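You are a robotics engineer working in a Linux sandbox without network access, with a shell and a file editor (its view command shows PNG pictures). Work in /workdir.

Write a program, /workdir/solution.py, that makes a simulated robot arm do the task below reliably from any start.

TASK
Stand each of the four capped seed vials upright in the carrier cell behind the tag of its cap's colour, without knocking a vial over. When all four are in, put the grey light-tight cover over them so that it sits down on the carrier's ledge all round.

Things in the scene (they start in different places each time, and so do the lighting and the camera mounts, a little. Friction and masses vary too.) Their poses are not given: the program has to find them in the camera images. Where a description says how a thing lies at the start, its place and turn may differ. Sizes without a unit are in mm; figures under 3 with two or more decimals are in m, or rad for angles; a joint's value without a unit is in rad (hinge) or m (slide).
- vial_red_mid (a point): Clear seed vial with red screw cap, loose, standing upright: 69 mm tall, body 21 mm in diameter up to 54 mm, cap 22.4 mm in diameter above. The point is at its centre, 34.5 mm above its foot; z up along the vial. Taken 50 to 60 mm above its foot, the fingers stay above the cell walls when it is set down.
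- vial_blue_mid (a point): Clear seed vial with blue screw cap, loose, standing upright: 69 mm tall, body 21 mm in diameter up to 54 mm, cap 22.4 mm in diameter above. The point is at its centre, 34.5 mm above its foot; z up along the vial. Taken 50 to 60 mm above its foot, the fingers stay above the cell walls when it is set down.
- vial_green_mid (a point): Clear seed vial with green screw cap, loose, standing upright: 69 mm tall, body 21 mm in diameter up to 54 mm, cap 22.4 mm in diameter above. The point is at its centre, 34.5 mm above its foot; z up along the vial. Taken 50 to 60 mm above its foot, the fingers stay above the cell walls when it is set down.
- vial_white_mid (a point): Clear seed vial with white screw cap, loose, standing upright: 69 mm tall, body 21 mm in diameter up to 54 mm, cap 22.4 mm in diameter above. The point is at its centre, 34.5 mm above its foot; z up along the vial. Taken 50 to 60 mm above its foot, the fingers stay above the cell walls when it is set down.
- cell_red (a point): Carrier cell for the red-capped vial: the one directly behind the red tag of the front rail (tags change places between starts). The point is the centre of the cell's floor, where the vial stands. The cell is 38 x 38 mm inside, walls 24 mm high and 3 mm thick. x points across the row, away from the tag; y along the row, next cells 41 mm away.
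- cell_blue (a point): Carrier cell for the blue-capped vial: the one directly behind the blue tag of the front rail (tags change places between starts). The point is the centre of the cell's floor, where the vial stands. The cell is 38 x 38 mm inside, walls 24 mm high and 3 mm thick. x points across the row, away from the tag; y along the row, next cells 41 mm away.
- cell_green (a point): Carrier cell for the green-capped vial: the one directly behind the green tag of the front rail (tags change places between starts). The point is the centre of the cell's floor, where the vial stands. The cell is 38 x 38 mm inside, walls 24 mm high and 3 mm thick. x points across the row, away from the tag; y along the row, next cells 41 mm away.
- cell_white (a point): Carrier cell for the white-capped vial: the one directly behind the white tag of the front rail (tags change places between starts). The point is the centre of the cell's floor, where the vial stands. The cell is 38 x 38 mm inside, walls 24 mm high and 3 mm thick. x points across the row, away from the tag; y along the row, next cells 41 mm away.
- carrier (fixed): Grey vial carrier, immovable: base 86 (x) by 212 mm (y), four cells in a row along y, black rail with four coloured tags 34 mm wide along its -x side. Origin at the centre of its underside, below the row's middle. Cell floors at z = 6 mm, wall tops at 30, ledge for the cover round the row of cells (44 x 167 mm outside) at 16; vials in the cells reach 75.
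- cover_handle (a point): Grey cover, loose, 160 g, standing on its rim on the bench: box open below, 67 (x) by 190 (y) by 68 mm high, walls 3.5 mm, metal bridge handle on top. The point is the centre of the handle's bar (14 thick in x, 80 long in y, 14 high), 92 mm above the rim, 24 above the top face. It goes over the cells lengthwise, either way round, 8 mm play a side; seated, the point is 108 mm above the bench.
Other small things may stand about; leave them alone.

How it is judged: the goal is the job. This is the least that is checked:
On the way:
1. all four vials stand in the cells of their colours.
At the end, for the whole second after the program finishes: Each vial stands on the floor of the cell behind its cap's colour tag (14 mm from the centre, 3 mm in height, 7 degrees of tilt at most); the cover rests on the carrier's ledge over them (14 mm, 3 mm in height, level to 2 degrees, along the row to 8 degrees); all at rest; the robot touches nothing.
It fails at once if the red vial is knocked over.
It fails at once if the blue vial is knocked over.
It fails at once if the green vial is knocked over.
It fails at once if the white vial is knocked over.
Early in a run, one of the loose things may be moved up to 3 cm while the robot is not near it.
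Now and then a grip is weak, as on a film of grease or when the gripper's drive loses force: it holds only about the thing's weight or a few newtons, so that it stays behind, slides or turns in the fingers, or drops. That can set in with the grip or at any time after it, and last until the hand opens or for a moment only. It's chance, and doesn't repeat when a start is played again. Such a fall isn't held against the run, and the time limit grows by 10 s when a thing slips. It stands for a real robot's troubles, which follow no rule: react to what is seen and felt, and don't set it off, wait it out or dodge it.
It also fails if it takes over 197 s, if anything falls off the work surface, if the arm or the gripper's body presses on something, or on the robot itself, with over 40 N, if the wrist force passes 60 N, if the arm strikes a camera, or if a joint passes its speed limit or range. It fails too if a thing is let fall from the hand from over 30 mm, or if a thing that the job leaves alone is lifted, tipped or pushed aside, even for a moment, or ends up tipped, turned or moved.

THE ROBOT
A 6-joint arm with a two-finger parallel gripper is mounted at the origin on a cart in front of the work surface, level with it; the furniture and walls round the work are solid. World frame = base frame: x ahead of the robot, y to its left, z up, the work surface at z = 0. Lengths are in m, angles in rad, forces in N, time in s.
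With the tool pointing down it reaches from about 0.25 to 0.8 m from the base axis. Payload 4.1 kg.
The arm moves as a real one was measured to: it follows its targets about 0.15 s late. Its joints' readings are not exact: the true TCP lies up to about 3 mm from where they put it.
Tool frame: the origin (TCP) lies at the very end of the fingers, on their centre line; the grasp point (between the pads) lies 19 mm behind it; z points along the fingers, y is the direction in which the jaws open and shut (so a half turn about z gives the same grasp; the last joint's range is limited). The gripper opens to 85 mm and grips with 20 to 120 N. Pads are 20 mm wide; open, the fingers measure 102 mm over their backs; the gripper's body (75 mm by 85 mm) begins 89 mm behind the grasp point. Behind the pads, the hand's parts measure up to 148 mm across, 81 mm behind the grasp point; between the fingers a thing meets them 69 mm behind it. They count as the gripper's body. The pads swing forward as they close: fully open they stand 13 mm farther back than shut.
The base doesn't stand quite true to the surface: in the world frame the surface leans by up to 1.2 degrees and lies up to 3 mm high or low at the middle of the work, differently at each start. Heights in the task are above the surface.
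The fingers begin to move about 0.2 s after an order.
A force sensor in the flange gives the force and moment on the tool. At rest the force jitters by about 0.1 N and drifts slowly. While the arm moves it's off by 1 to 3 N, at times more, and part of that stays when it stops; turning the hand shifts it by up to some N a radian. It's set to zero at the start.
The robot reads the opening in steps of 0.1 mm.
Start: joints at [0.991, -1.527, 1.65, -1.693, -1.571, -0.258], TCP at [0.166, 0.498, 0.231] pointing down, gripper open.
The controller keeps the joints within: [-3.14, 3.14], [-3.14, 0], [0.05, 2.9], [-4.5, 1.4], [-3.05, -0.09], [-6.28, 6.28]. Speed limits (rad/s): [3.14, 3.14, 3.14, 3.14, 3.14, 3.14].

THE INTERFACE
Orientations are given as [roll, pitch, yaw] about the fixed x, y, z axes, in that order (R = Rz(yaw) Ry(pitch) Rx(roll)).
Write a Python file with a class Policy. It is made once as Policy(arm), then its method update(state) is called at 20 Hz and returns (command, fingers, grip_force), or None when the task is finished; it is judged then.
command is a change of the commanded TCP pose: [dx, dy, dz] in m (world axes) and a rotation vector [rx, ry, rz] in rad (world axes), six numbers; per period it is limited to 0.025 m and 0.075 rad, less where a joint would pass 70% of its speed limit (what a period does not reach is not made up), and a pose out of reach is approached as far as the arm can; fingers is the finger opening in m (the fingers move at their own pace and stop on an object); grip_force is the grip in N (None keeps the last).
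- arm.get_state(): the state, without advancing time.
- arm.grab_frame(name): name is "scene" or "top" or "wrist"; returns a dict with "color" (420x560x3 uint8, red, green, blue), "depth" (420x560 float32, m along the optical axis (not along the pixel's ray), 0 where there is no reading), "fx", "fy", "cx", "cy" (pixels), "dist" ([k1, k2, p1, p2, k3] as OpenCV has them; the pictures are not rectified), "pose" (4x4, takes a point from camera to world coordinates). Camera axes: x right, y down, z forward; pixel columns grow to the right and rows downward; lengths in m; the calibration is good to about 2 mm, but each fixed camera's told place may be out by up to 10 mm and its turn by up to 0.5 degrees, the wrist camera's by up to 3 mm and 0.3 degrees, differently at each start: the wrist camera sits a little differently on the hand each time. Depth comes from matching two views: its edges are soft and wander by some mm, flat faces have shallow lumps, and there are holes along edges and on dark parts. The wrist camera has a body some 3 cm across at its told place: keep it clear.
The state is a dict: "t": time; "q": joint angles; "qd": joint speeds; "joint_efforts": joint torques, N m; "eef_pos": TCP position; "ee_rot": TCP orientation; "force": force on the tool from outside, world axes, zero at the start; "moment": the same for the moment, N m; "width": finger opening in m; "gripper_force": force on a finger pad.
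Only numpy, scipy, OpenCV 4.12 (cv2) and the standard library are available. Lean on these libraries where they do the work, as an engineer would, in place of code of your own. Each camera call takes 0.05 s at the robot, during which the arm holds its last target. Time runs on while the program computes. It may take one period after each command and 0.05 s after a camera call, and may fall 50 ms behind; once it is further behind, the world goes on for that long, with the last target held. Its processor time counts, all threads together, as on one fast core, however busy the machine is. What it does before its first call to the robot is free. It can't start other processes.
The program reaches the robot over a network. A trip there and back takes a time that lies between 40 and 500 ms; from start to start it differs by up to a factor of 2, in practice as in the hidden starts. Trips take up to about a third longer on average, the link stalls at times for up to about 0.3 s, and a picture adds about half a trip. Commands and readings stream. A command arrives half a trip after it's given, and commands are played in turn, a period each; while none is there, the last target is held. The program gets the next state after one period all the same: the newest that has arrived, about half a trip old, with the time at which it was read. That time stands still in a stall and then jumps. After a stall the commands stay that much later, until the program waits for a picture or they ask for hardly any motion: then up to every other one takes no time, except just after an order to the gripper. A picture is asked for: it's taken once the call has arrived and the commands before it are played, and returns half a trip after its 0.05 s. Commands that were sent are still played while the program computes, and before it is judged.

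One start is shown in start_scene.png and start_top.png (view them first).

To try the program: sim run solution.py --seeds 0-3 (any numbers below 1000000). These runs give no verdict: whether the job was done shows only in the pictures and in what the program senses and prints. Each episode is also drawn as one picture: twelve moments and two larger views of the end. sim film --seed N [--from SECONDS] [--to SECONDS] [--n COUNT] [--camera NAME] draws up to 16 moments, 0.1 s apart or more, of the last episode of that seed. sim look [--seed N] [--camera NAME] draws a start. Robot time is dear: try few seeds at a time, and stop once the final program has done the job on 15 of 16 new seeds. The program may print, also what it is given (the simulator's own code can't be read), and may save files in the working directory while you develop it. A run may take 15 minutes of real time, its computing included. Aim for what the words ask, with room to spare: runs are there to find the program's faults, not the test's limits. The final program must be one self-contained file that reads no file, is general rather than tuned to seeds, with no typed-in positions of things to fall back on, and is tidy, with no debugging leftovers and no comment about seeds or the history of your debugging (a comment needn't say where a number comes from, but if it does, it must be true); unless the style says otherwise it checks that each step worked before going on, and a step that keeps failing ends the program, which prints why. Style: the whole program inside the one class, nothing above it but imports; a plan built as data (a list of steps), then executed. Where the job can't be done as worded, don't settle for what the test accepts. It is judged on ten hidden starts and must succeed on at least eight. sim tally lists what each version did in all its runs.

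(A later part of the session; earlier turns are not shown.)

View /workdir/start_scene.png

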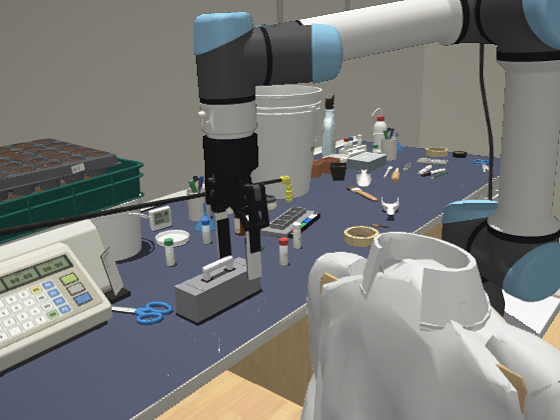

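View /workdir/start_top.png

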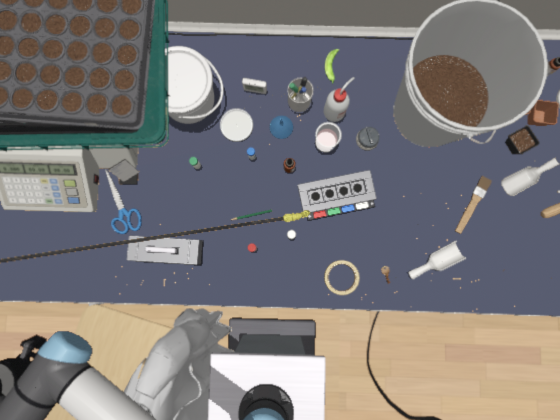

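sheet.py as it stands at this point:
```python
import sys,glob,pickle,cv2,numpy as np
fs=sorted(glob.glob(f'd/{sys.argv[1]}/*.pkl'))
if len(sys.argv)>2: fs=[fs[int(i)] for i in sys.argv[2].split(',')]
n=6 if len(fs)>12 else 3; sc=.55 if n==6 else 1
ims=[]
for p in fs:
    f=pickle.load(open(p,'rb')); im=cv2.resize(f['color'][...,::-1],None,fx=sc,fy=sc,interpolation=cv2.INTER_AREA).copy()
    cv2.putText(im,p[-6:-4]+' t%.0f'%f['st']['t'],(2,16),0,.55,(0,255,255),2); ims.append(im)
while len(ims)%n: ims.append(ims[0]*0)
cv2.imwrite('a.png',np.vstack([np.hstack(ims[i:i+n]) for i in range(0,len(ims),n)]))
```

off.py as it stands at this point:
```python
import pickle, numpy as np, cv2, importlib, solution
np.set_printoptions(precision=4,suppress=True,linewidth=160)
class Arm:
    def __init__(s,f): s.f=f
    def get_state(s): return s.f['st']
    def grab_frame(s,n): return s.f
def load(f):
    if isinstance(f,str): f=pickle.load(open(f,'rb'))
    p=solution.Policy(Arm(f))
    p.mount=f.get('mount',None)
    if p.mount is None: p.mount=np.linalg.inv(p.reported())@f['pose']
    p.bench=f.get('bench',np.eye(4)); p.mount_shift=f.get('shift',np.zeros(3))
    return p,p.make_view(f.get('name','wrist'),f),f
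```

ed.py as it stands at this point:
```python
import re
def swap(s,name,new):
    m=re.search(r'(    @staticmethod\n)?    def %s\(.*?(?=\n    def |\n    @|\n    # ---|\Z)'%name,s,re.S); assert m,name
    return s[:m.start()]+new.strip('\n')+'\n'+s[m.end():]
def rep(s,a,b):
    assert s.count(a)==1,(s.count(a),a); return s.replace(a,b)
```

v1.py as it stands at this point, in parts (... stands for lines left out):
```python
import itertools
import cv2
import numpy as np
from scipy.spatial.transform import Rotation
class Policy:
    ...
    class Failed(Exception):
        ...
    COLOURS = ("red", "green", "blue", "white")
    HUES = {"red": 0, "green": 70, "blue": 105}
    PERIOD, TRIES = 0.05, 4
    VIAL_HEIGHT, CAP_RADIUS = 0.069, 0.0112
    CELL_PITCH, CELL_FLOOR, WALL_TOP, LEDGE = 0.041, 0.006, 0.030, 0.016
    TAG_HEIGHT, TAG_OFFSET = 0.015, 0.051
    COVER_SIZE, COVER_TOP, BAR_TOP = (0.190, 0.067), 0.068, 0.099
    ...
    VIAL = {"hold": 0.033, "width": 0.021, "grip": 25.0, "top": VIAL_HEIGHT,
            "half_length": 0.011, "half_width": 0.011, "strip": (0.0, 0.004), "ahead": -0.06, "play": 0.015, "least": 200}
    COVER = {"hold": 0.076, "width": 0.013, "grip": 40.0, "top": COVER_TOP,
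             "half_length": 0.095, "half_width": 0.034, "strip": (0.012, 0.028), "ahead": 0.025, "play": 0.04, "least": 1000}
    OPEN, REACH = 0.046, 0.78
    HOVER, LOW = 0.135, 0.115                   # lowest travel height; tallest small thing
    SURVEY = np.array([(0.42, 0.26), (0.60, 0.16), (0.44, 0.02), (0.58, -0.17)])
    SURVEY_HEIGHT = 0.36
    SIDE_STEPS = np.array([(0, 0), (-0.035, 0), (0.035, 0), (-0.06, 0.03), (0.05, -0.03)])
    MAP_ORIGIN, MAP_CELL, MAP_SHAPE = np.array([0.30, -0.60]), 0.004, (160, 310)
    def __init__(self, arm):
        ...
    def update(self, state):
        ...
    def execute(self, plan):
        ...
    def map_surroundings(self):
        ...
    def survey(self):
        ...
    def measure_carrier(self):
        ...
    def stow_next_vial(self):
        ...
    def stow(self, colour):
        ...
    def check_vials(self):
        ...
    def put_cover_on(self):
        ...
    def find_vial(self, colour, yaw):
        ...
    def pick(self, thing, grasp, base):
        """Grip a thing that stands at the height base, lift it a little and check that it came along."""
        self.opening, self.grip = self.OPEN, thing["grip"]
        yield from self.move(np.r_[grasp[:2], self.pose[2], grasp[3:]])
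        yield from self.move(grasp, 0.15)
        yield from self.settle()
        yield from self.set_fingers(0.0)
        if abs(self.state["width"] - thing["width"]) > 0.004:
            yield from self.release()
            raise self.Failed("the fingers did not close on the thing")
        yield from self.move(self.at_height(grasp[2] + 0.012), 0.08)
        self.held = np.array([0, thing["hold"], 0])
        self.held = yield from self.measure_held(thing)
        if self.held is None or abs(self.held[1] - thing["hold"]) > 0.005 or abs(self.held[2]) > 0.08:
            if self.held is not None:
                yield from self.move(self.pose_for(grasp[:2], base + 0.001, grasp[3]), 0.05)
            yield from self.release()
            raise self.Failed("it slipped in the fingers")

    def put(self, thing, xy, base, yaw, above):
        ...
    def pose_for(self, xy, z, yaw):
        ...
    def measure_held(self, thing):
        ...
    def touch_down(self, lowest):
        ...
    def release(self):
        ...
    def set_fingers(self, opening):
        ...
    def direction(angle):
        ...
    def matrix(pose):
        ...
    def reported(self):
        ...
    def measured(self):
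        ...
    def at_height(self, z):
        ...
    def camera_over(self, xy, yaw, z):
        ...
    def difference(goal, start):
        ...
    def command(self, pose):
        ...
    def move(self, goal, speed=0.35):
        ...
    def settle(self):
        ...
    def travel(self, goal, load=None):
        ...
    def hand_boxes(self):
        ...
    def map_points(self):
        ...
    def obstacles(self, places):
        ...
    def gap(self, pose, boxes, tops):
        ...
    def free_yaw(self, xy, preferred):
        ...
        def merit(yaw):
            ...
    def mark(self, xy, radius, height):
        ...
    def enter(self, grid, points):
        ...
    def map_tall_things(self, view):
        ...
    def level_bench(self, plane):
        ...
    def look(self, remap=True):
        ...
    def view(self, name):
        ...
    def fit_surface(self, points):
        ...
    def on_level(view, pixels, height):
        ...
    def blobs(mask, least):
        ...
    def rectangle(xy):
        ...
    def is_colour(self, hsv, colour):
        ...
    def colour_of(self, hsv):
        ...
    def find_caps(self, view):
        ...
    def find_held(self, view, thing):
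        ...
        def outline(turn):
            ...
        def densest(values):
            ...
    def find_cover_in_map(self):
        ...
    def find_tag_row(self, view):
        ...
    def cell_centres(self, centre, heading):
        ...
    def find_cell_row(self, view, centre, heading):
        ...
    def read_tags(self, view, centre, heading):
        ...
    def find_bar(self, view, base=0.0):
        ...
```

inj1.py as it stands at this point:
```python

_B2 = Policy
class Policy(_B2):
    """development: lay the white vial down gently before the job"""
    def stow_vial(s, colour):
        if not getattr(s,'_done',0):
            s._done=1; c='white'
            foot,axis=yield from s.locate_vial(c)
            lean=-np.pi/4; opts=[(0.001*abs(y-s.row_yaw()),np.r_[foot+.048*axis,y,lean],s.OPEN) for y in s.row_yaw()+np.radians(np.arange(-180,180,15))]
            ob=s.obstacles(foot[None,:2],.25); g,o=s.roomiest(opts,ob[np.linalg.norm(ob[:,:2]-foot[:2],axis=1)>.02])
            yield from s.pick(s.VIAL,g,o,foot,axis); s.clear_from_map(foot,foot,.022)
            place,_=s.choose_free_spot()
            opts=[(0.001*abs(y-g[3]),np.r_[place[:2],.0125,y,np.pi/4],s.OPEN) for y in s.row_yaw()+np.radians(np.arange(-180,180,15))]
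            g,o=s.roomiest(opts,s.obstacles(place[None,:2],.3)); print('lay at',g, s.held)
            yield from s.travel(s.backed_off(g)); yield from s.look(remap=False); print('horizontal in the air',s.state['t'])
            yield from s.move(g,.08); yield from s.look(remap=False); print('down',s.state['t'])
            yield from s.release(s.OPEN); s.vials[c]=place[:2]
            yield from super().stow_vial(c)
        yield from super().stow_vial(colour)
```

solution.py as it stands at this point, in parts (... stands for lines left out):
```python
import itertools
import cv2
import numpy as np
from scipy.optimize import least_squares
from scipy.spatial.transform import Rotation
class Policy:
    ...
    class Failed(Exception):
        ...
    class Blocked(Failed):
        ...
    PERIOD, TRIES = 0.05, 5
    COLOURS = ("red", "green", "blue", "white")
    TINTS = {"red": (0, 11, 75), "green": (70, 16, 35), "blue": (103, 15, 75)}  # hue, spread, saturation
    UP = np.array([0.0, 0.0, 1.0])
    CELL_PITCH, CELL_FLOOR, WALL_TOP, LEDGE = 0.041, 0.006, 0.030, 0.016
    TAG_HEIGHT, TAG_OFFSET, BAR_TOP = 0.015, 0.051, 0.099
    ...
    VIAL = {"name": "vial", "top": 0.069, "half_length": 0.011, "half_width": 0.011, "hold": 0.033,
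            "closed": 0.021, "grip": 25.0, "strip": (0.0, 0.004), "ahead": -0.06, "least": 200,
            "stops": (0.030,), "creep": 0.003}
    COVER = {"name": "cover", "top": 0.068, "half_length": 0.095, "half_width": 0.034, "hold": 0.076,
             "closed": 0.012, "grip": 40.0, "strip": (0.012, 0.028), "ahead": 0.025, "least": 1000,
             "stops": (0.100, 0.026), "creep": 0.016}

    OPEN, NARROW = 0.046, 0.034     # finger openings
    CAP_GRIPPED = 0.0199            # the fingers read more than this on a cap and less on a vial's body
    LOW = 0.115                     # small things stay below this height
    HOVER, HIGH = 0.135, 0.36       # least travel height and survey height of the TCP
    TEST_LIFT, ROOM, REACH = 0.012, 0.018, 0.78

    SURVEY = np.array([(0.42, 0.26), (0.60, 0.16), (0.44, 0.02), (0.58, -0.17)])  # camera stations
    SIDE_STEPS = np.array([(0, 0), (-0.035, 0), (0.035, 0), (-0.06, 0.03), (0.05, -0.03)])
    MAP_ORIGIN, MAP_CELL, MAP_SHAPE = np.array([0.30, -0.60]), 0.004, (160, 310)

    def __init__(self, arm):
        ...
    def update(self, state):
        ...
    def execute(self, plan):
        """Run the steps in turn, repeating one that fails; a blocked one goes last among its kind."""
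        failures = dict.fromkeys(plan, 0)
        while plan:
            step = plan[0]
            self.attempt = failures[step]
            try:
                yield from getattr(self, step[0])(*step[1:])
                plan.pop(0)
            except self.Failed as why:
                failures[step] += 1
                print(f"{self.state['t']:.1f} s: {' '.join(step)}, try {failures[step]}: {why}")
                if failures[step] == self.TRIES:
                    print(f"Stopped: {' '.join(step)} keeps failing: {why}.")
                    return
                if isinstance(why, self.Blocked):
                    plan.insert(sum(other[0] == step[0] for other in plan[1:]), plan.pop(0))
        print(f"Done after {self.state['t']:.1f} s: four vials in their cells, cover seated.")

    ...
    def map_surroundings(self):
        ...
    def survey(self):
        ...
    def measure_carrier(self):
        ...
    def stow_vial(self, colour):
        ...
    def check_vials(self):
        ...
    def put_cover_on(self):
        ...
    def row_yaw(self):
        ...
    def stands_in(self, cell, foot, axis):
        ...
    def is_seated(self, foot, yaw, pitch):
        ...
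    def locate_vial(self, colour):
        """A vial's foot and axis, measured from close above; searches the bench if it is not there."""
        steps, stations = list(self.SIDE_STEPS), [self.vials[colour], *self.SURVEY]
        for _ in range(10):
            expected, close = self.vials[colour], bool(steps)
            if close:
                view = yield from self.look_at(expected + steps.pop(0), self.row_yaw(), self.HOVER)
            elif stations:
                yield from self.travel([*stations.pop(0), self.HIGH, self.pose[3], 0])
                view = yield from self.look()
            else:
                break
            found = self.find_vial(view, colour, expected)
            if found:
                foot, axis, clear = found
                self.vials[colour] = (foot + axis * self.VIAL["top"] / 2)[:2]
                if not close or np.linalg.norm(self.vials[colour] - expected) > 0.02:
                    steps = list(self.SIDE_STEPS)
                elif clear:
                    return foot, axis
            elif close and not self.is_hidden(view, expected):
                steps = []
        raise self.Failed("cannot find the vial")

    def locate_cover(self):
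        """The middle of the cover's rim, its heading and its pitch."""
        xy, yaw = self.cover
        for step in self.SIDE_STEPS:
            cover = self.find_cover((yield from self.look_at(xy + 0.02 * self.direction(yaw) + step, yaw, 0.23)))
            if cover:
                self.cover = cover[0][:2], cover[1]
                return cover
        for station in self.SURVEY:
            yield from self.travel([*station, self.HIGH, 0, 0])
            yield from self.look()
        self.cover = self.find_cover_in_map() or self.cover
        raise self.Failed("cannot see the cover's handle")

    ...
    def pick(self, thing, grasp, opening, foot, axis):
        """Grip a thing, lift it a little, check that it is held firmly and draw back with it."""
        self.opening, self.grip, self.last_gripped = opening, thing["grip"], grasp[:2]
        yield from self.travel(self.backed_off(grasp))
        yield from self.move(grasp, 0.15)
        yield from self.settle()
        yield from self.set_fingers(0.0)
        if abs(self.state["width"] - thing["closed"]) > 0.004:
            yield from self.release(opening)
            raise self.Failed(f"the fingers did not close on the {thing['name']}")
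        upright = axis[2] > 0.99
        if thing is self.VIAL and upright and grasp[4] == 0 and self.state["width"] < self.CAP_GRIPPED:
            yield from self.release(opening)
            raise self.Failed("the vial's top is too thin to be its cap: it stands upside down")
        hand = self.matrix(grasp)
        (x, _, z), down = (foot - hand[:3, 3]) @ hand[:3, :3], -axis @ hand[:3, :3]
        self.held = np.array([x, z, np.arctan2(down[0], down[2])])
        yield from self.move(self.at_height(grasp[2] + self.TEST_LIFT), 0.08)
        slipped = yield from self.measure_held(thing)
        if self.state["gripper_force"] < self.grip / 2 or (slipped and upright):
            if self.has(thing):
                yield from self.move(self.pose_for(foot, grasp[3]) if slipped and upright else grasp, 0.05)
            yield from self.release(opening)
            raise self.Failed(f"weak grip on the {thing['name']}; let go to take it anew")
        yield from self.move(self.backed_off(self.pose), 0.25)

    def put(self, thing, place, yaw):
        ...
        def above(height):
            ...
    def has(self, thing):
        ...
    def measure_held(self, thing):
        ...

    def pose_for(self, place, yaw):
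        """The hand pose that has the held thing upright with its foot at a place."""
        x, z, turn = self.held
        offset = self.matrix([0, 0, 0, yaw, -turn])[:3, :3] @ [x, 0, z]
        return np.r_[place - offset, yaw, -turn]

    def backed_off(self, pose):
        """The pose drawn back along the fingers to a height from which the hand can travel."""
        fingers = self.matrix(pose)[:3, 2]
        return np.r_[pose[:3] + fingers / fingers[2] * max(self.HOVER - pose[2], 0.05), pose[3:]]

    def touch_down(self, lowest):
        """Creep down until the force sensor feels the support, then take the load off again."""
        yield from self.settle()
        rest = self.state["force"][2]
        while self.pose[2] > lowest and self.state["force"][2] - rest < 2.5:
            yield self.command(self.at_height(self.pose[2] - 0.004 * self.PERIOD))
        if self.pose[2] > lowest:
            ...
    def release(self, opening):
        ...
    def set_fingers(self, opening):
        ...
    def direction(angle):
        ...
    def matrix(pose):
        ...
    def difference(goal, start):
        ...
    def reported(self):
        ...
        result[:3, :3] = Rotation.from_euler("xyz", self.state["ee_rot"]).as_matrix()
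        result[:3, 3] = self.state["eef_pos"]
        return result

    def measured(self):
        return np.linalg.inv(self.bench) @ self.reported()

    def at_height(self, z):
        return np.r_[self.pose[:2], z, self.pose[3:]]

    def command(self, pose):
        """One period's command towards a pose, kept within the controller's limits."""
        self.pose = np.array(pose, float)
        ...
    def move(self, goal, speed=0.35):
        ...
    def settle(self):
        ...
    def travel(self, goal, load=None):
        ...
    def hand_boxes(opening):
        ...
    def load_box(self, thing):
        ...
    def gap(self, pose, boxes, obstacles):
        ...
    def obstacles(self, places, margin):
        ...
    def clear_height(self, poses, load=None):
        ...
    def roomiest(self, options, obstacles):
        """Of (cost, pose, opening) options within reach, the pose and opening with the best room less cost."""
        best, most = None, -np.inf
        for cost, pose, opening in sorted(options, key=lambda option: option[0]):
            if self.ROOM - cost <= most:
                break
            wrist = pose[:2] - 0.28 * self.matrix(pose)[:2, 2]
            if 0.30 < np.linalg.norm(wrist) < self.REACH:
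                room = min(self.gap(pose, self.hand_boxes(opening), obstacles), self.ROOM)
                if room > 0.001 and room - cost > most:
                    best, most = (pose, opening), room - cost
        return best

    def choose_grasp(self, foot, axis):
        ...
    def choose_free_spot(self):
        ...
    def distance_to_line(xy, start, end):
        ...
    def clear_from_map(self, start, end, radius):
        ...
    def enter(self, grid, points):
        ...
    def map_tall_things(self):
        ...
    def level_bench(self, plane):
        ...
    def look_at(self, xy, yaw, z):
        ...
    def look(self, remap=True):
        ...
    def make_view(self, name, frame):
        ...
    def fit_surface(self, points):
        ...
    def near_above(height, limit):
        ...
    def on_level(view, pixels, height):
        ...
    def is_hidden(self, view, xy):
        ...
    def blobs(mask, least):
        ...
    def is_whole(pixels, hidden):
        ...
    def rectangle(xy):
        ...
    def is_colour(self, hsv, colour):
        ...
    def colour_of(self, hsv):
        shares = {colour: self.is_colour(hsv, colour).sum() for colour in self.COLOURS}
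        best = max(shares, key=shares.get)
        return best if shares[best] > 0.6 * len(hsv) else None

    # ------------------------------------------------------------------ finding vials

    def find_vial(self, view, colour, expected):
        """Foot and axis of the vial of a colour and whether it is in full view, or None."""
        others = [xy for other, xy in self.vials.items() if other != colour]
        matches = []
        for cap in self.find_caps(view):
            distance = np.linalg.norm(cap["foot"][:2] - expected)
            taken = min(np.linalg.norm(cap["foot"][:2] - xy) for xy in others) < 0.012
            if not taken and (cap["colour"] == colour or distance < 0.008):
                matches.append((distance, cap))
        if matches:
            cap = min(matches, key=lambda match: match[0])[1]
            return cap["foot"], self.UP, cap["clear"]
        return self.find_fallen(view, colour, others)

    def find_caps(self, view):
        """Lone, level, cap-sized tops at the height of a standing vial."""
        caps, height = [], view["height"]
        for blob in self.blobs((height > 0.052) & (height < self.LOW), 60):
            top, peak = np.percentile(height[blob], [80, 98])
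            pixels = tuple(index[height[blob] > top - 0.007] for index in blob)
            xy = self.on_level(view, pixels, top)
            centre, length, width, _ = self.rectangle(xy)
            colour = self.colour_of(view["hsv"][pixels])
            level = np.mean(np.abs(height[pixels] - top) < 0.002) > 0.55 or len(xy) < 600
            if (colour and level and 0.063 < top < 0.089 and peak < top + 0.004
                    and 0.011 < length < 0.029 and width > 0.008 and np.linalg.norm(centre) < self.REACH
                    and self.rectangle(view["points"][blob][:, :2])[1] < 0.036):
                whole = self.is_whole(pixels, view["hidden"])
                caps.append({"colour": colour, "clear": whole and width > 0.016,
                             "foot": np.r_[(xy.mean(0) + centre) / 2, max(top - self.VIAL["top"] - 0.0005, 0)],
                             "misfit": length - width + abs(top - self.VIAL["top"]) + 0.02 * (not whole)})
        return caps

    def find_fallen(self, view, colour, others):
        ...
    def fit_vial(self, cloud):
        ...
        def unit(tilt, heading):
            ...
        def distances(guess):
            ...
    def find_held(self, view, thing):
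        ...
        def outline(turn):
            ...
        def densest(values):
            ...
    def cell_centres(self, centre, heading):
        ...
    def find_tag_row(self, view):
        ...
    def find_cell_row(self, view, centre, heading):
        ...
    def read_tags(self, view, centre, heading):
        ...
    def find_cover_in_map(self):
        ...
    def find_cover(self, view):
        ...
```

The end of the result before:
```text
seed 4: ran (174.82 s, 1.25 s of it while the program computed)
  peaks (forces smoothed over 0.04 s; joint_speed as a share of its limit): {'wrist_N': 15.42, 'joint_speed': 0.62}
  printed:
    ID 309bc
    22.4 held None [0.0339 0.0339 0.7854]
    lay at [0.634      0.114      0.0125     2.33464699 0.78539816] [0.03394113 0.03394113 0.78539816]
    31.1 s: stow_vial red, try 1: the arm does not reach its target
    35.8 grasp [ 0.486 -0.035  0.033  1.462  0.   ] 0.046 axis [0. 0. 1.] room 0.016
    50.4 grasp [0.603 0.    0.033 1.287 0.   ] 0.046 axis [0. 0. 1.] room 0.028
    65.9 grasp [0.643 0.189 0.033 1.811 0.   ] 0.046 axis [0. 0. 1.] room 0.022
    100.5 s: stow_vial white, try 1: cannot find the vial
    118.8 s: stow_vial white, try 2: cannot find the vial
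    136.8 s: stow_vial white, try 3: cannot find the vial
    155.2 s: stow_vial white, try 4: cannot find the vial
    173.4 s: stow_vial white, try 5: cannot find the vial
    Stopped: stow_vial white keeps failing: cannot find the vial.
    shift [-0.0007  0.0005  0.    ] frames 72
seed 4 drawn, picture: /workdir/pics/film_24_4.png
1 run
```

```bash
cd /workdir; awk '$1>22 && $1<32' d/309bc/log.txt | awk 'NR%9==0'; sim film --seed 4 --from 22 --to 34 --n 12 --camera top; python3 sheet.py 309bc 9,10,11,22,23,24
```

View /workdir/a.png

```text
22.81 cmd 0.6380 0.1074 0.1201 1.8110 -0.7854 at 0.6517 0.0509 0.0618 F 0.6 0.2 0.6 w 0.0191 gf 26.8 op 0.000
23.27 cmd 0.6364 0.1197 0.1350 1.8228 -0.7501 at 0.6390 0.1053 0.1177 F 1.6 1.3 1.8 w 0.0191 gf 26.8 op 0.000
23.68 cmd 0.6476 0.1068 0.1350 1.8929 -0.5400 at 0.6359 0.1202 0.1347 F 0.8 0.9 1.5 w 0.0191 gf 26.8 op 0.000
24.17 cmd 0.6654 0.0865 0.1350 2.0035 -0.2081 at 0.6471 0.1070 0.1345 F 1.6 1.4 0.6 w 0.0191 gf 26.8 op 0.000
24.62 cmd 0.6856 0.0635 0.1350 2.1286 0.1672 at 0.6648 0.0869 0.1343 F 1.3 -0.2 0.1 w 0.0191 gf 26.8 op 0.000
25.07 cmd 0.7038 0.0426 0.1350 2.2421 0.5077 at 0.6847 0.0645 0.1345 F 3.0 -2.0 -1.4 w 0.0191 gf 26.8 op 0.000
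25.52 cmd 0.7160 0.0286 0.1350 2.3179 0.7352 at 0.7037 0.0432 0.1350 F 3.2 -2.5 -2.3 w 0.0191 gf 26.8 op 0.000
25.94 cmd 0.7187 0.0255 0.1350 2.3346 0.7854 at 0.7147 0.0296 0.1345 F 4.5 -1.8 -1.9 w 0.0191 gf 26.8 op 0.000
26.42 cmd 0.7187 0.0255 0.1350 2.3346 0.7854 at 0.7044 0.0284 0.1300 F 3.8 -1.8 -2.6 w 0.0191 gf 26.8 op 0.000
26.86 cmd 0.7187 0.0255 0.1350 2.3346 0.7854 at 0.7043 0.0285 0.1300 F 3.9 -1.8 -2.5 w 0.0191 gf 26.8 op 0.000
27.30 cmd 0.7187 0.0255 0.1350 2.3346 0.7854 at 0.7043 0.0284 0.1300 F 3.6 -1.5 -2.7 w 0.0191 gf 26.8 op 0.000
27.77 cmd 0.7187 0.0255 0.1350 2.3346 0.7854 at 0.7043 0.0284 0.1300 F 3.5 -1.6 -2.6 w 0.0191 gf 26.8 op 0.000
28.22 cmd 0.7187 0.0255 0.1350 2.3346 0.7854 at 0.7029 0.0285 0.1295 F 3.9 -1.7 -2.9 w 0.0191 gf 26.8 op 0.000
28.66 cmd 0.7187 0.0255 0.1350 2.3346 0.7854 at 0.7028 0.0285 0.1295 F 3.9 -1.8 -2.8 w 0.0191 gf 26.8 op 0.000
29.10 cmd 0.7187 0.0255 0.1350 2.3346 0.7854 at 0.7028 0.0285 0.1295 F 3.9 -1.9 -2.4 w 0.0191 gf 26.8 op 0.000
29.56 cmd 0.7187 0.0255 0.1350 2.3346 0.7854 at 0.7028 0.0285 0.1295 F 3.8 -2.0 -2.5 w 0.0191 gf 26.8 op 0.000
30.02 cmd 0.7187 0.0255 0.1350 2.3346 0.7854 at 0.7028 0.0285 0.1295 F 3.9 -1.8 -2.6 w 0.0191 gf 26.8 op 0.000
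30.47 cmd 0.7187 0.0255 0.1350 2.3346 0.7854 at 0.7028 0.0285 0.1295 F 4.1 -1.9 -2.7 w 0.0191 gf 26.8 op 0.000
30.89 cmd 0.7187 0.0255 0.1350 2.3346 0.7854 at 0.7028 0.0285 0.1295 F 3.8 -1.8 -2.8 w 0.0191 gf 26.8 op 0.000
31.37 cmd 0.7005 0.0164 0.1350 2.2610 0.7301 at 0.7028 0.0285 0.1295 F 3.7 -1.9 -2.7 w 0.0191 gf 26.8 op 0.000
31.79 cmd 0.6255 -0.0214 0.1350 1.9579 0.5028 at 0.6921 0.0203 0.1303 F 4.0 -1.2 -3.1 w 0.0191 gf 26.8 op 0.000
picture: /workdir/pics/part_1_4.png
```

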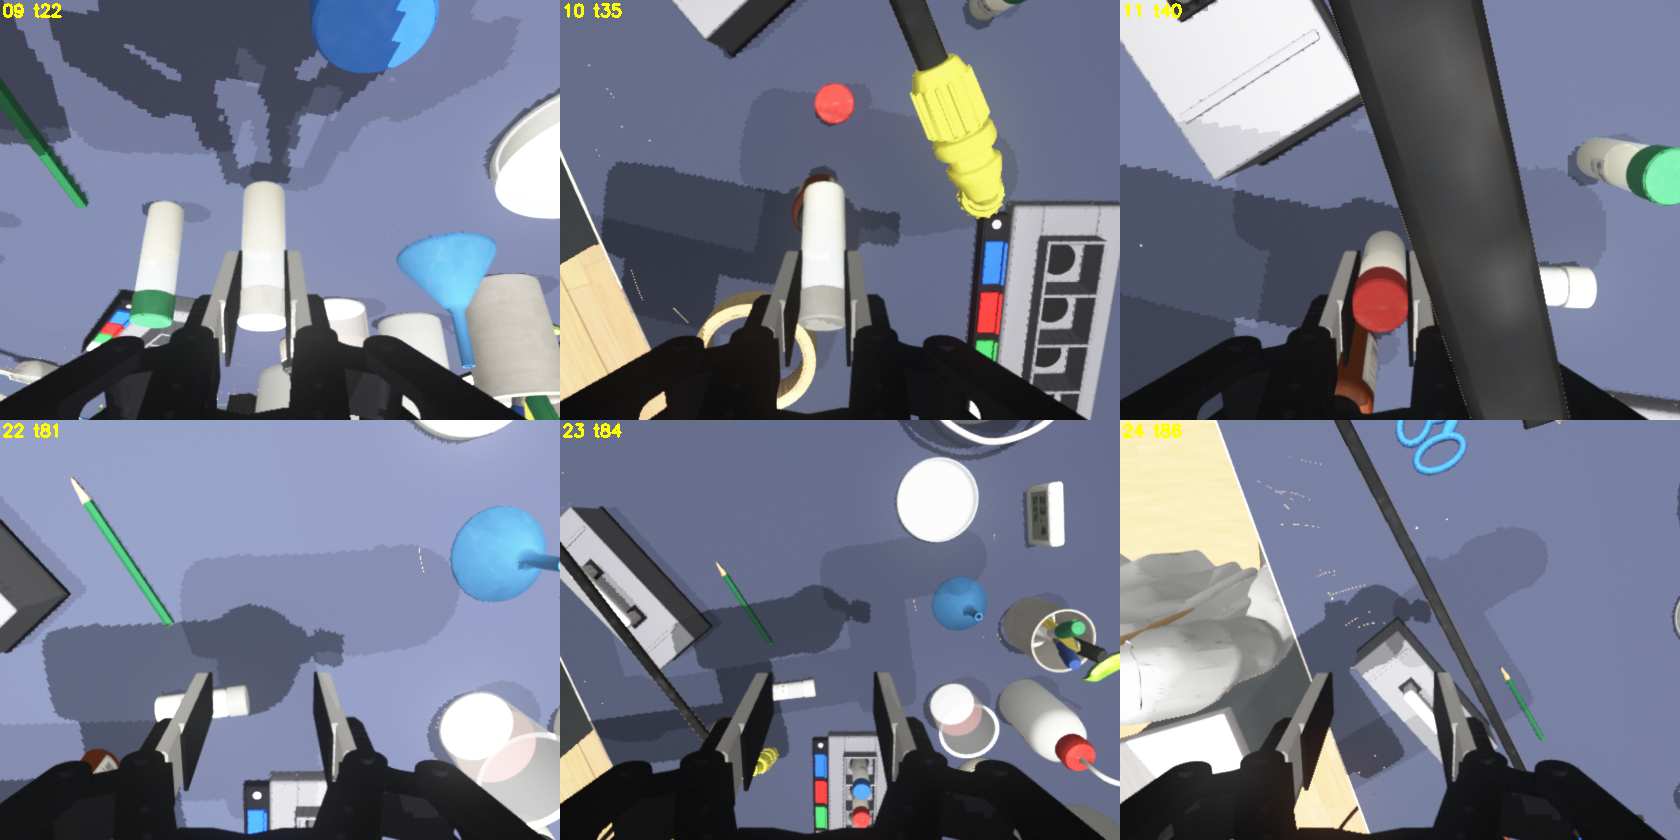

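```bash
cd /workdir; cat > t2.py <<'E'
from off import *
import time
for d,ids,col,car,oth in (('309bc',(13,14,15,16,17,18,19,20,21,22,23,24,25,26,27),'white',(np.array([.60,-.253]),-.283),[]),('e3be6',(12,13,24,25),'white',(np.array([.575,-.175]),-.237),[]),('81707',(10,11),'red',(np.array([.575,-.175]),-.237),[])):
  for i in ids:
    p,v,f=load('d/%s/%02d.pkl'%(d,i)); p.carrier=car
    if f['st']['width']<.03: continue
    fv=p.fit_vial; L=[]
    def g(c):
        r=fv(c); L.append((r[0].round(3),r[1].round(2),round(r[2],4),np.round(p.rectangle(c[:,:2])[1:3],3))); return r
    p.fit_vial=g; t=time.time()
    print(d,i,f['hand'].round(2),p.find_fallen(v,col,oth),round(time.time()-t,2)); [print('     ',l) for l in L]
E
python3 t2.py; python3 sheet.py 309bc 25,26,27
```

View /workdir/a.png

```text
309bc 13 [ 0.61 -0.23  0.14  1.29  0.  ] None 0.06
      (array([ 0.465, -0.099,  0.025]), array([ 0.54, -0.84,  0.06]), np.float64(0.0013), array([0.032, 0.015]))
      (array([ 0.608, -0.235,  0.041]), array([-0.02,  0.  ,  1.  ]), np.float64(0.0005), array([0.026, 0.02 ]))
      (array([ 0.406, -0.213,  0.017]), array([0.19, 0.97, 0.12]), np.float64(0.0011), array([0.067, 0.017]))
309bc 14 [ 0.58 -0.07  0.14  1.29  0.  ] (array([ 0.5258, -0.06  ,  0.0103]), array([ 0.99  , -0.1406,  0.0143]), True) 0.05
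      (array([ 0.788, -0.015,  0.014]), array([0.27, 0.92, 0.29]), np.float64(0.0021), array([0.06 , 0.026]))
      (array([ 0.604, -0.001,  0.035]), array([-0.04,  0.06,  1.  ]), np.float64(0.0006), array([0.027, 0.024]))
      (array([ 0.56 , -0.065,  0.011]), array([ 0.99, -0.14,  0.01]), np.float64(0.0005), array([0.068, 0.022]))
309bc 17 [ 0.59 -0.27  0.14  1.29  0.  ] None 0.03
      (array([ 0.596, -0.275,  0.041]), array([-0.02,  0.02,  1.  ]), np.float64(0.0005), array([0.026, 0.021]))
309bc 18 [0.62 0.12 0.14 1.29 0.  ] None 0.03
      (array([0.644, 0.188, 0.034]), array([-0.06,  0.03,  1.  ]), np.float64(0.0006), array([0.026, 0.024]))
309bc 21 [ 0.62 -0.19  0.14  1.29  0.  ] (array([ 0.5242, -0.0591,  0.0096]), array([ 0.9872, -0.157 ,  0.0275]), True) 0.01
      (array([ 0.558, -0.064,  0.011]), array([ 0.99, -0.16,  0.03]), np.float64(0.0005), array([0.071, 0.021]))
309bc 22 [ 0.62 -0.02  0.14  1.29  0.  ] None 0.01
309bc 23 [0.65 0.05 0.36 1.29 0.  ] None 0.06
      (array([ 0.572, -0.068,  0.011]), array([-0.99,  0.14,  0.01]), np.float64(0.0007), array([0.046, 0.024]))
      (array([ 0.615, -0.21 ,  0.062]), array([-0.33, -0.94,  0.07]), np.float64(0.0021), array([0.062, 0.02 ]))
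      (array([ 0.912, -0.361,  0.052]), array([-0.14,  0.14,  0.98]), np.float64(0.0028), array([0.079, 0.013]))
309bc 24 [0.42 0.26 0.36 1.29 0.  ] None 0.01
309bc 25 [0.6  0.16 0.36 1.29 0.  ] None 0.04
      (array([0.807, 0.245, 0.05 ]), array([-0.12,  0.27,  0.96]), np.float64(0.0033), array([0.067, 0.016]))
      (array([ 0.564, -0.065,  0.01 ]), array([ 0.98, -0.18,  0.04]), np.float64(0.0008), array([0.065, 0.026]))
309bc 26 [0.44 0.02 0.36 1.29 0.  ] None 0.1
      (array([ 0.785, -0.015,  0.01 ]), array([-0.15, -0.94,  0.29]), np.float64(0.0013), array([0.055, 0.021]))
      (array([ 0.571, -0.067,  0.01 ]), array([-0.99,  0.15,  0.01]), np.float64(0.0007), array([0.047, 0.024]))
      (array([ 0.458, -0.09 ,  0.033]), array([-0.08, -0.1 ,  0.99]), np.float64(0.0014), array([0.047, 0.024]))
      (array([ 0.048, -0.043,  0.021]), array([-0.66, -0.75,  0.04]), np.float64(0.0015), array([0.06 , 0.014]))
      (array([ 0.754, -0.259,  0.02 ]), array([-0.8 , -0.53,  0.29]), np.float64(0.0013), array([0.052, 0.019]))
      (array([ 0.621, -0.198,  0.04 ]), array([0.02, 0.09, 1.  ]), np.float64(0.0007), array([0.042, 0.024]))
      (array([ 0.61 , -0.237,  0.041]), array([0.02, 0.15, 0.99]), np.float64(0.001), array([0.049, 0.02 ]))
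309bc 27 [ 0.58 -0.17  0.36  1.29  0.  ] (array([ 0.5251, -0.0601,  0.009 ]), array([ 0.9857, -0.1643,  0.0366]), True) 0.01
      (array([ 0.559, -0.066,  0.01 ]), array([ 0.99, -0.16,  0.04]), np.float64(0.0007), array([0.066, 0.02 ]))
e3be6 12 [ 0.44 -0.1   0.14  1.33  0.  ] (array([0.4731, 0.0173, 0.0098]), array([-0.2266, -0.9738,  0.0176]), True) 0.01
      (array([ 0.465, -0.016,  0.01 ]), array([-0.23, -0.97,  0.02]), np.float64(0.0005), array([0.07 , 0.021]))
e3be6 13 [ 0.43 -0.02  0.14  1.33  0.  ] (array([0.4745, 0.0174, 0.0099]), array([-0.2483, -0.9684,  0.0219]), True) 0.05
      (array([0.616, 0.016, 0.04 ]), array([0.09, 0.03, 1.  ]), np.float64(0.0013), array([0.035, 0.027]))
      (array([0.457, 0.044, 0.034]), array([-0.04, -0.  ,  1.  ]), np.float64(0.0006), array([0.026, 0.023]))
      (array([ 0.466, -0.016,  0.011]), array([-0.25, -0.97,  0.02]), np.float64(0.0005), array([0.069, 0.021]))
e3be6 24 [ 0.58 -0.12  0.14  1.33  0.  ] (array([0.473 , 0.0168, 0.0098]), array([-0.2213, -0.9749,  0.0238]), True) 0.06
      (array([0.62 , 0.008, 0.033]), array([-0.  ,  0.09,  1.  ]), np.float64(0.0012), array([0.034, 0.016]))
      (array([ 0.803, -0.034,  0.023]), array([ 0.78, -0.27,  0.56]), np.float64(0.0013), array([0.046, 0.017]))
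      (array([ 0.465, -0.017,  0.011]), array([-0.22, -0.97,  0.02]), np.float64(0.0005), array([0.069, 0.021]))
e3be6 25 [ 0.44 -0.09  0.14  1.33  0.  ] (array([0.4731, 0.0171, 0.0096]), array([-0.2363, -0.9714,  0.0242]), True) 0.04
      (array([0.617, 0.012, 0.044]), array([0.05, 0.01, 1.  ]), np.float64(0.001), array([0.049, 0.016]))
      (array([ 0.465, -0.016,  0.01 ]), array([-0.24, -0.97,  0.02]), np.float64(0.0005), array([0.071, 0.02 ]))
81707 10 [ 0.51 -0.19  0.14 -0.24  0.42] None 0.04
      (array([ 0.779, -0.013,  0.019]), array([-0.31,  0.81,  0.5 ]), np.float64(0.0008), array([0.032, 0.012]))
      (array([ 0.714, -0.081,  0.034]), array([0.  , 0.03, 1.  ]), np.float64(0.0007), array([0.066, 0.024]))
81707 11 [ 0.54 -0.27  0.14  1.33  0.  ] None 0.02
      (array([ 0.749, -0.262,  0.019]), array([-0.51, -0.83,  0.23]), np.float64(0.0015), array([0.054, 0.017]))
```

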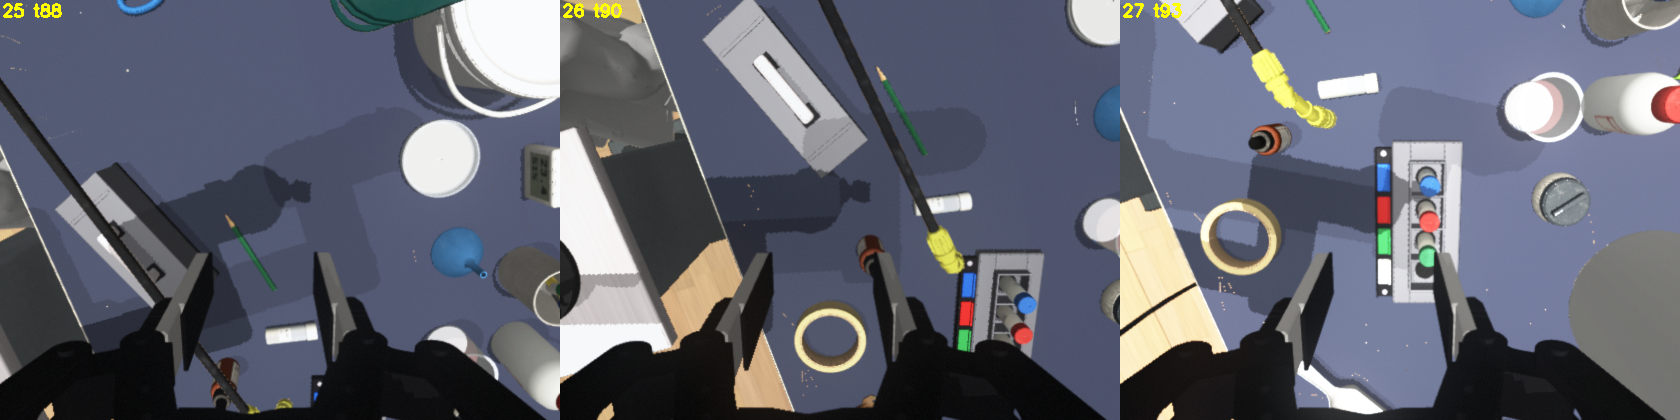

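```bash
cd /workdir; python3 sheet.py 309bc 28,29,30,31,32,33,34,35,36; sed -i "s/(13,14,15,16,17,18,19,20,21,22,23,24,25,26,27)/(28,29,30,31,32,33,34,35,36)/; s/,('e3be6'.*):$/,):/" t2.py; python3 t2.py
```

View /workdir/a.png

```text
309bc 28 [ 0.53 -0.14  0.14  1.29  0.  ] (array([ 0.5251, -0.0592,  0.0098]), array([ 0.9875, -0.1551,  0.0279]), True) 0.04
      (array([0.432, 0.03 , 0.033]), array([0.05, 0.02, 1.  ]), np.float64(0.0009), array([0.036, 0.011]))
      (array([ 0.559, -0.065,  0.011]), array([ 0.99, -0.16,  0.03]), np.float64(0.0006), array([0.069, 0.023]))
309bc 29 [ 0.41 -0.05  0.14  1.29  0.  ] (array([ 0.5252, -0.0587,  0.0098]), array([ 0.9899, -0.1402,  0.0209]), True) 0.01
      (array([ 0.559, -0.064,  0.011]), array([ 0.99, -0.14,  0.02]), np.float64(0.0005), array([0.07 , 0.022]))
309bc 30 [ 0.53 -0.13  0.14  1.29  0.  ] (array([ 0.5253, -0.0587,  0.0099]), array([ 0.986 , -0.1646,  0.0268]), True) 0.03
      (array([0.431, 0.03 , 0.033]), array([0.11, 0.02, 0.99]), np.float64(0.0008), array([0.039, 0.012]))
      (array([ 0.559, -0.064,  0.011]), array([ 0.99, -0.16,  0.03]), np.float64(0.0005), array([0.07 , 0.021]))
309bc 31 [ 0.41 -0.05  0.14  1.29  0.  ] (array([ 0.5258, -0.0585,  0.0097]), array([ 0.9898, -0.1414,  0.0176]), True) 0.01
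      (array([ 0.56 , -0.063,  0.01 ]), array([ 0.99, -0.14,  0.02]), np.float64(0.0005), array([0.073, 0.02 ]))
309bc 32 [ 0.53 -0.13  0.14  1.29  0.  ] (array([ 0.5247, -0.0597,  0.0096]), array([ 0.9899, -0.1383,  0.0304]), True) 0.03
      (array([0.432, 0.03 , 0.033]), array([0.1 , 0.03, 0.99]), np.float64(0.0009), array([0.043, 0.013]))
      (array([ 0.559, -0.064,  0.011]), array([ 0.99, -0.14,  0.03]), np.float64(0.0005), array([0.069, 0.021]))
309bc 33 [ 0.41 -0.05  0.14  1.29  0.  ] (array([ 0.5258, -0.0591,  0.0099]), array([ 0.99  , -0.1399,  0.0199]), True) 0.01
      (array([ 0.56 , -0.064,  0.011]), array([ 0.99, -0.14,  0.02]), np.float64(0.0006), array([0.07, 0.02]))
309bc 34 [ 0.53 -0.13  0.14  1.29  0.  ] (array([ 0.5247, -0.0592,  0.0099]), array([ 0.9883, -0.1509,  0.0219]), True) 0.03
      (array([0.432, 0.03 , 0.033]), array([0.1 , 0.03, 0.99]), np.float64(0.0011), array([0.041, 0.013]))
      (array([ 0.559, -0.064,  0.011]), array([ 0.99, -0.15,  0.02]), np.float64(0.0006), array([0.068, 0.022]))
309bc 35 [ 0.41 -0.05  0.14  1.29  0.  ] (array([ 0.5262, -0.0585,  0.0101]), array([ 0.9882, -0.1519,  0.0187]), True) 0.01
      (array([ 0.56 , -0.064,  0.011]), array([ 0.99, -0.15,  0.02]), np.float64(0.0004), array([0.072, 0.021]))
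309bc 36 [ 0.53 -0.13  0.14  1.29  0.  ] (array([ 0.5253, -0.0593,  0.0098]), array([ 0.9892, -0.1447,  0.025 ]), True) 0.03
      (array([0.432, 0.03 , 0.033]), array([0.1 , 0.05, 0.99]), np.float64(0.0008), array([0.043, 0.013]))
      (array([ 0.559, -0.064,  0.011]), array([ 0.99, -0.14,  0.02]), np.float64(0.0005), array([0.069, 0.021]))
```

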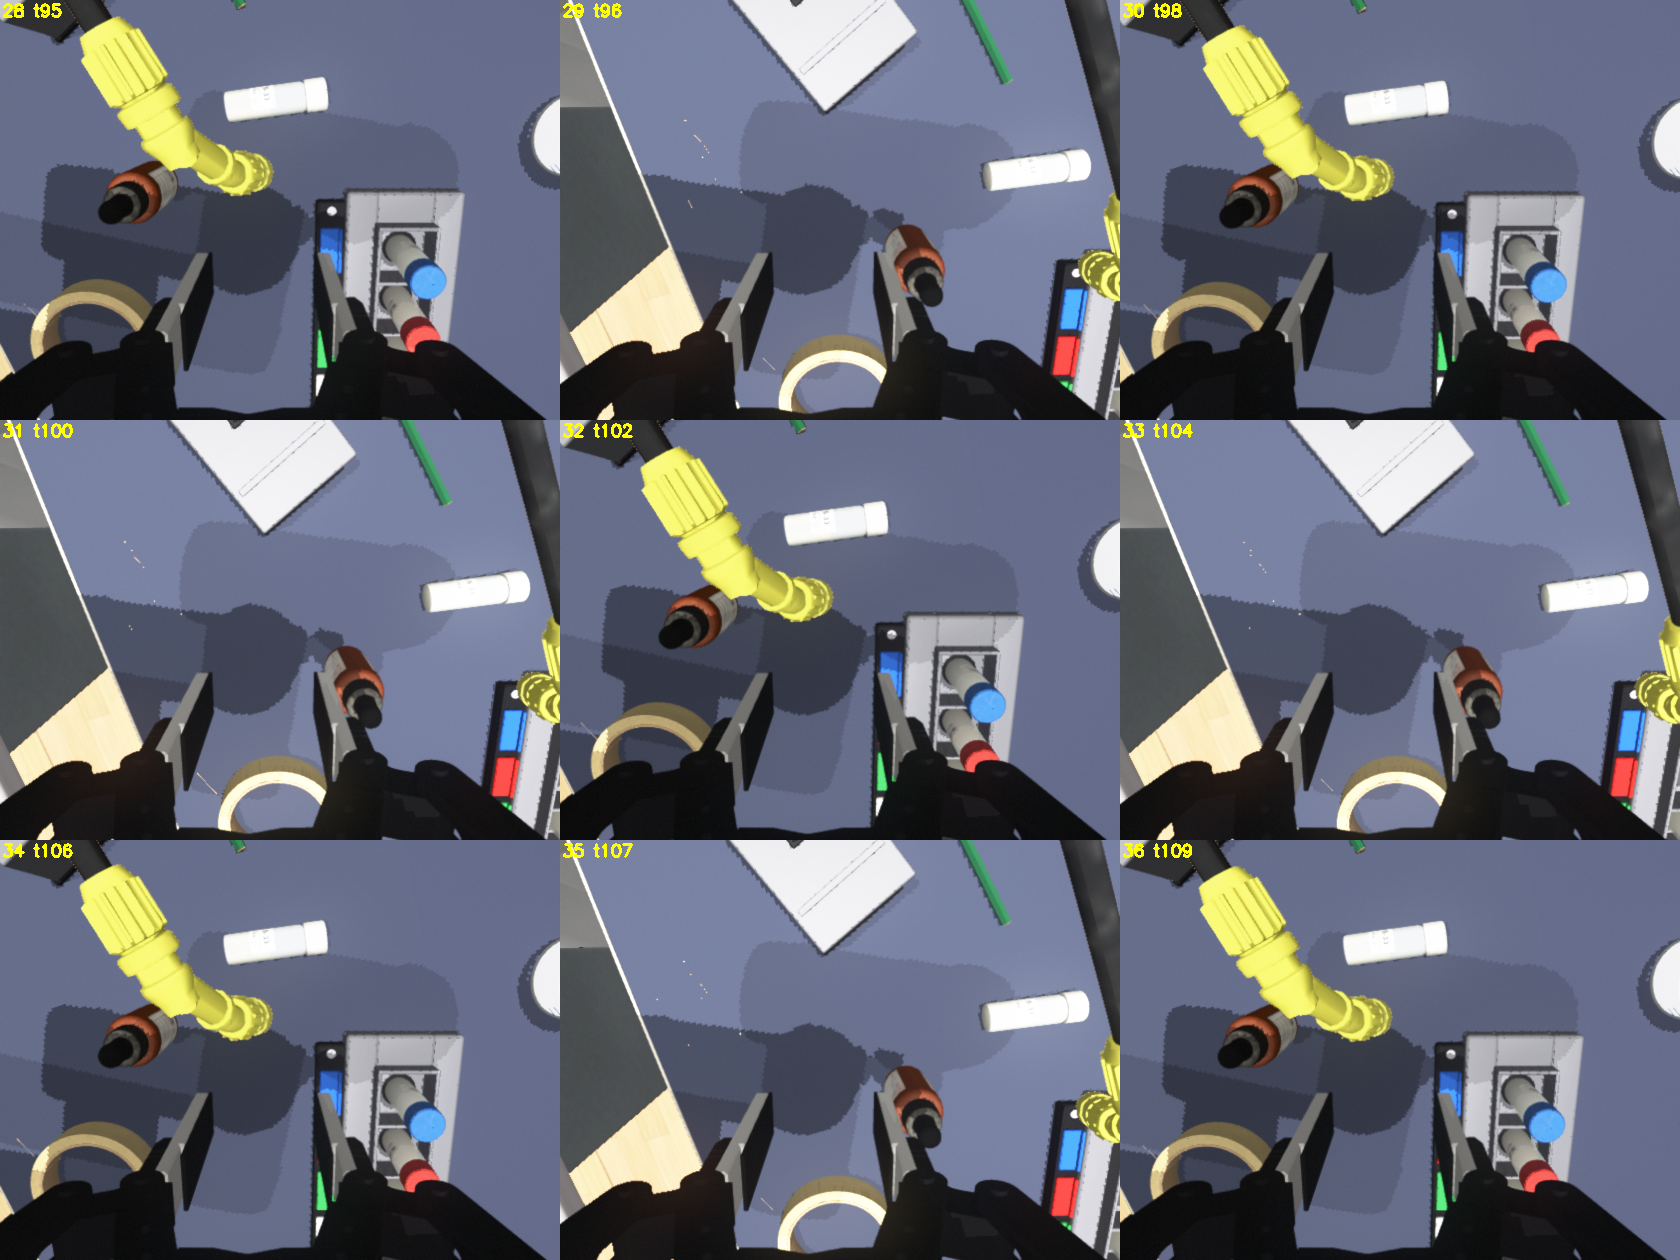

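```bash
cd /workdir; cat > e5.py <<'E'
from ed import *
s=open('solution.py').read()
s=swap(s,'find_vial','''
    def find_vial(self, view, colour, expected):
        """Foot and axis of the vial of a colour and whether it is in full view, or None."""
        others = [xy for other, xy in self.vials.items() if other != colour]

        def distance(cap):
            return np.linalg.norm(cap["foot"][:2] - expected)

        for cap in sorted(self.find_caps(view), key=distance):
            taken = min(np.linalg.norm(cap["foot"][:2] - xy) for xy in others) < 0.012
            # A pale scrap cut off by the picture's edge can be part of anything.
            credible = cap["whole"] or colour != "white" or distance(cap) < 0.02
            if not taken and credible and (cap["colour"] == colour or distance(cap) < 0.008):
                return cap["foot"], self.UP, cap["whole"] and cap["round"]
        return self.find_fallen(view, colour, others)
''')
s=rep(s,'"clear": whole and width > 0.016,','"whole": whole, "round": width > 0.016,')
s=rep(s,'''        steps, stations = list(self.SIDE_STEPS), [self.vials[colour], *self.SURVEY]
        for _ in range(10):''','''        steps = list(self.SIDE_STEPS)
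        stations = [self.vials[colour] - (0.03, 0), *self.SURVEY] + self.SIDE_STEPS[self.attempt]
        stations = list(stations)
        for _ in range(12):''')
s=rep(s,'''        stations = [self.vials[colour] - (0.03, 0), *self.SURVEY] + self.SIDE_STEPS[self.attempt]
        stations = list(stations)
''','''        stations = list(np.vstack([self.vials[colour], self.SURVEY]) + self.SIDE_STEPS[self.attempt])
''')
s=rep(s,'self.HIGH, self.pose[3], 0])','self.HIGH, 0, 0])')
s=swap(s,'backed_off','''
    def backed_off(self, pose):
        """The pose raised to travel height: back along the fingers or, if that is out of reach, straight up."""
        fingers, rise = self.matrix(pose)[:3, 2], max(self.HOVER - pose[2], 0.05)
        drawn_back = np.r_[pose[:3] + rise * fingers / fingers[2], pose[3:]]
        return drawn_back if self.in_reach(drawn_back) else pose + [0, 0, rise, 0, 0]
''')
s=rep(s,'''    def at_height(self, z):''','''    def in_reach(self, pose):
        wrist = pose[:2] - 0.28 * self.matrix(pose)[:2, 2]
        return 0.30 < np.linalg.norm(wrist) < self.REACH

    def at_height(self, z):''')
s=rep(s,'''            wrist = pose[:2] - 0.28 * self.matrix(pose)[:2, 2]
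            if 0.30 < np.linalg.norm(wrist) < self.REACH:
''','''            if self.in_reach(pose):
''')
s=rep(s,'0.012, 0.018, 0.78','0.012, 0.018, 0.80')
s=rep(s,'''                if failures[step] == self.TRIES:
''','''                if self.held is not None:
                    print(f"Stopped with a thing still in the hand: {why}.")
                    return
                if failures[step] == self.TRIES:
''')
open('solution.py','w').write(s)
i=open('inj1.py').read().replace("np.radians(np.arange(-180,180,15))]\n            g,o=s.roomiest(opts,s.obstacles(place","np.radians(np.arange(-180,180,15))]\n            g,o=s.roomiest(opts,s.obstacles(place")
open('inj1.py','w').write(i)
E
python3 e5.py; cat solution.py devtail.py inj1.py inj3.py > dev1.py; sim run dev1.py --seeds 4
```

```text
seed 4: ran (146.04 s, 0.3 s of it while the program computed)
  peaks (forces smoothed over 0.04 s; joint_speed as a share of its limit): {'wrist_N': 19.62, 'joint_speed': 0.41}
  printed:
    ID c4229
    22.4 held None [0.0339 0.0339 0.7854]
    lay at [0.634      0.114      0.0125     2.3348158  0.78539816] [0.03394113 0.03394113 0.78539816]
    horizontal in the air 26.6917
    down 31.2167
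    35.9 grasp [0.637 0.111 0.01  2.338 0.785] 0.046 axis [ 0.69 -0.72  0.02] room 0.023
    41.7 held None [0.0331 0.034  0.7605]
    47.0 held None [0.0331 0.034  0.7605]
    55.4 grasp [0.635 0.112 0.033 1.288 0.   ] 0.046 axis [0. 0. 1.] room 0.053
    71.1 grasp [ 0.486 -0.034  0.033  1.288  0.   ] 0.046 axis [0. 0. 1.] room 0.031
    75.5 held None [-0.     0.033 -0.   ]
    85.7 grasp [0.603 0.    0.033 1.288 0.   ] 0.046 axis [0. 0. 1.] room 0.028
    101.1 grasp [0.643 0.189 0.033 1.811 0.   ] 0.046 axis [0. 0. 1.] room 0.022
    105.4 held [-0.0015  0.038  -0.0272] [0.    0.033 0.   ]
    107.1 s: stow_vial blue, try 1: weak grip on the vial; let go to take it anew
    109.1 grasp [0.644 0.189 0.033 1.811 0.   ] 0.046 axis [0. 0. 1.] room 0.021
    cover off mm [ 2.3 -2.3  0.3] deg 0.4 -0.2 worst vial mm 1.9
    Done after 144.6 s: four vials in their cells, cover seated.
    shift [-0.0007  0.0005  0.    ] frames 41
seed 4 drawn, picture: /workdir/pics/film_25_4.png
1 run
```

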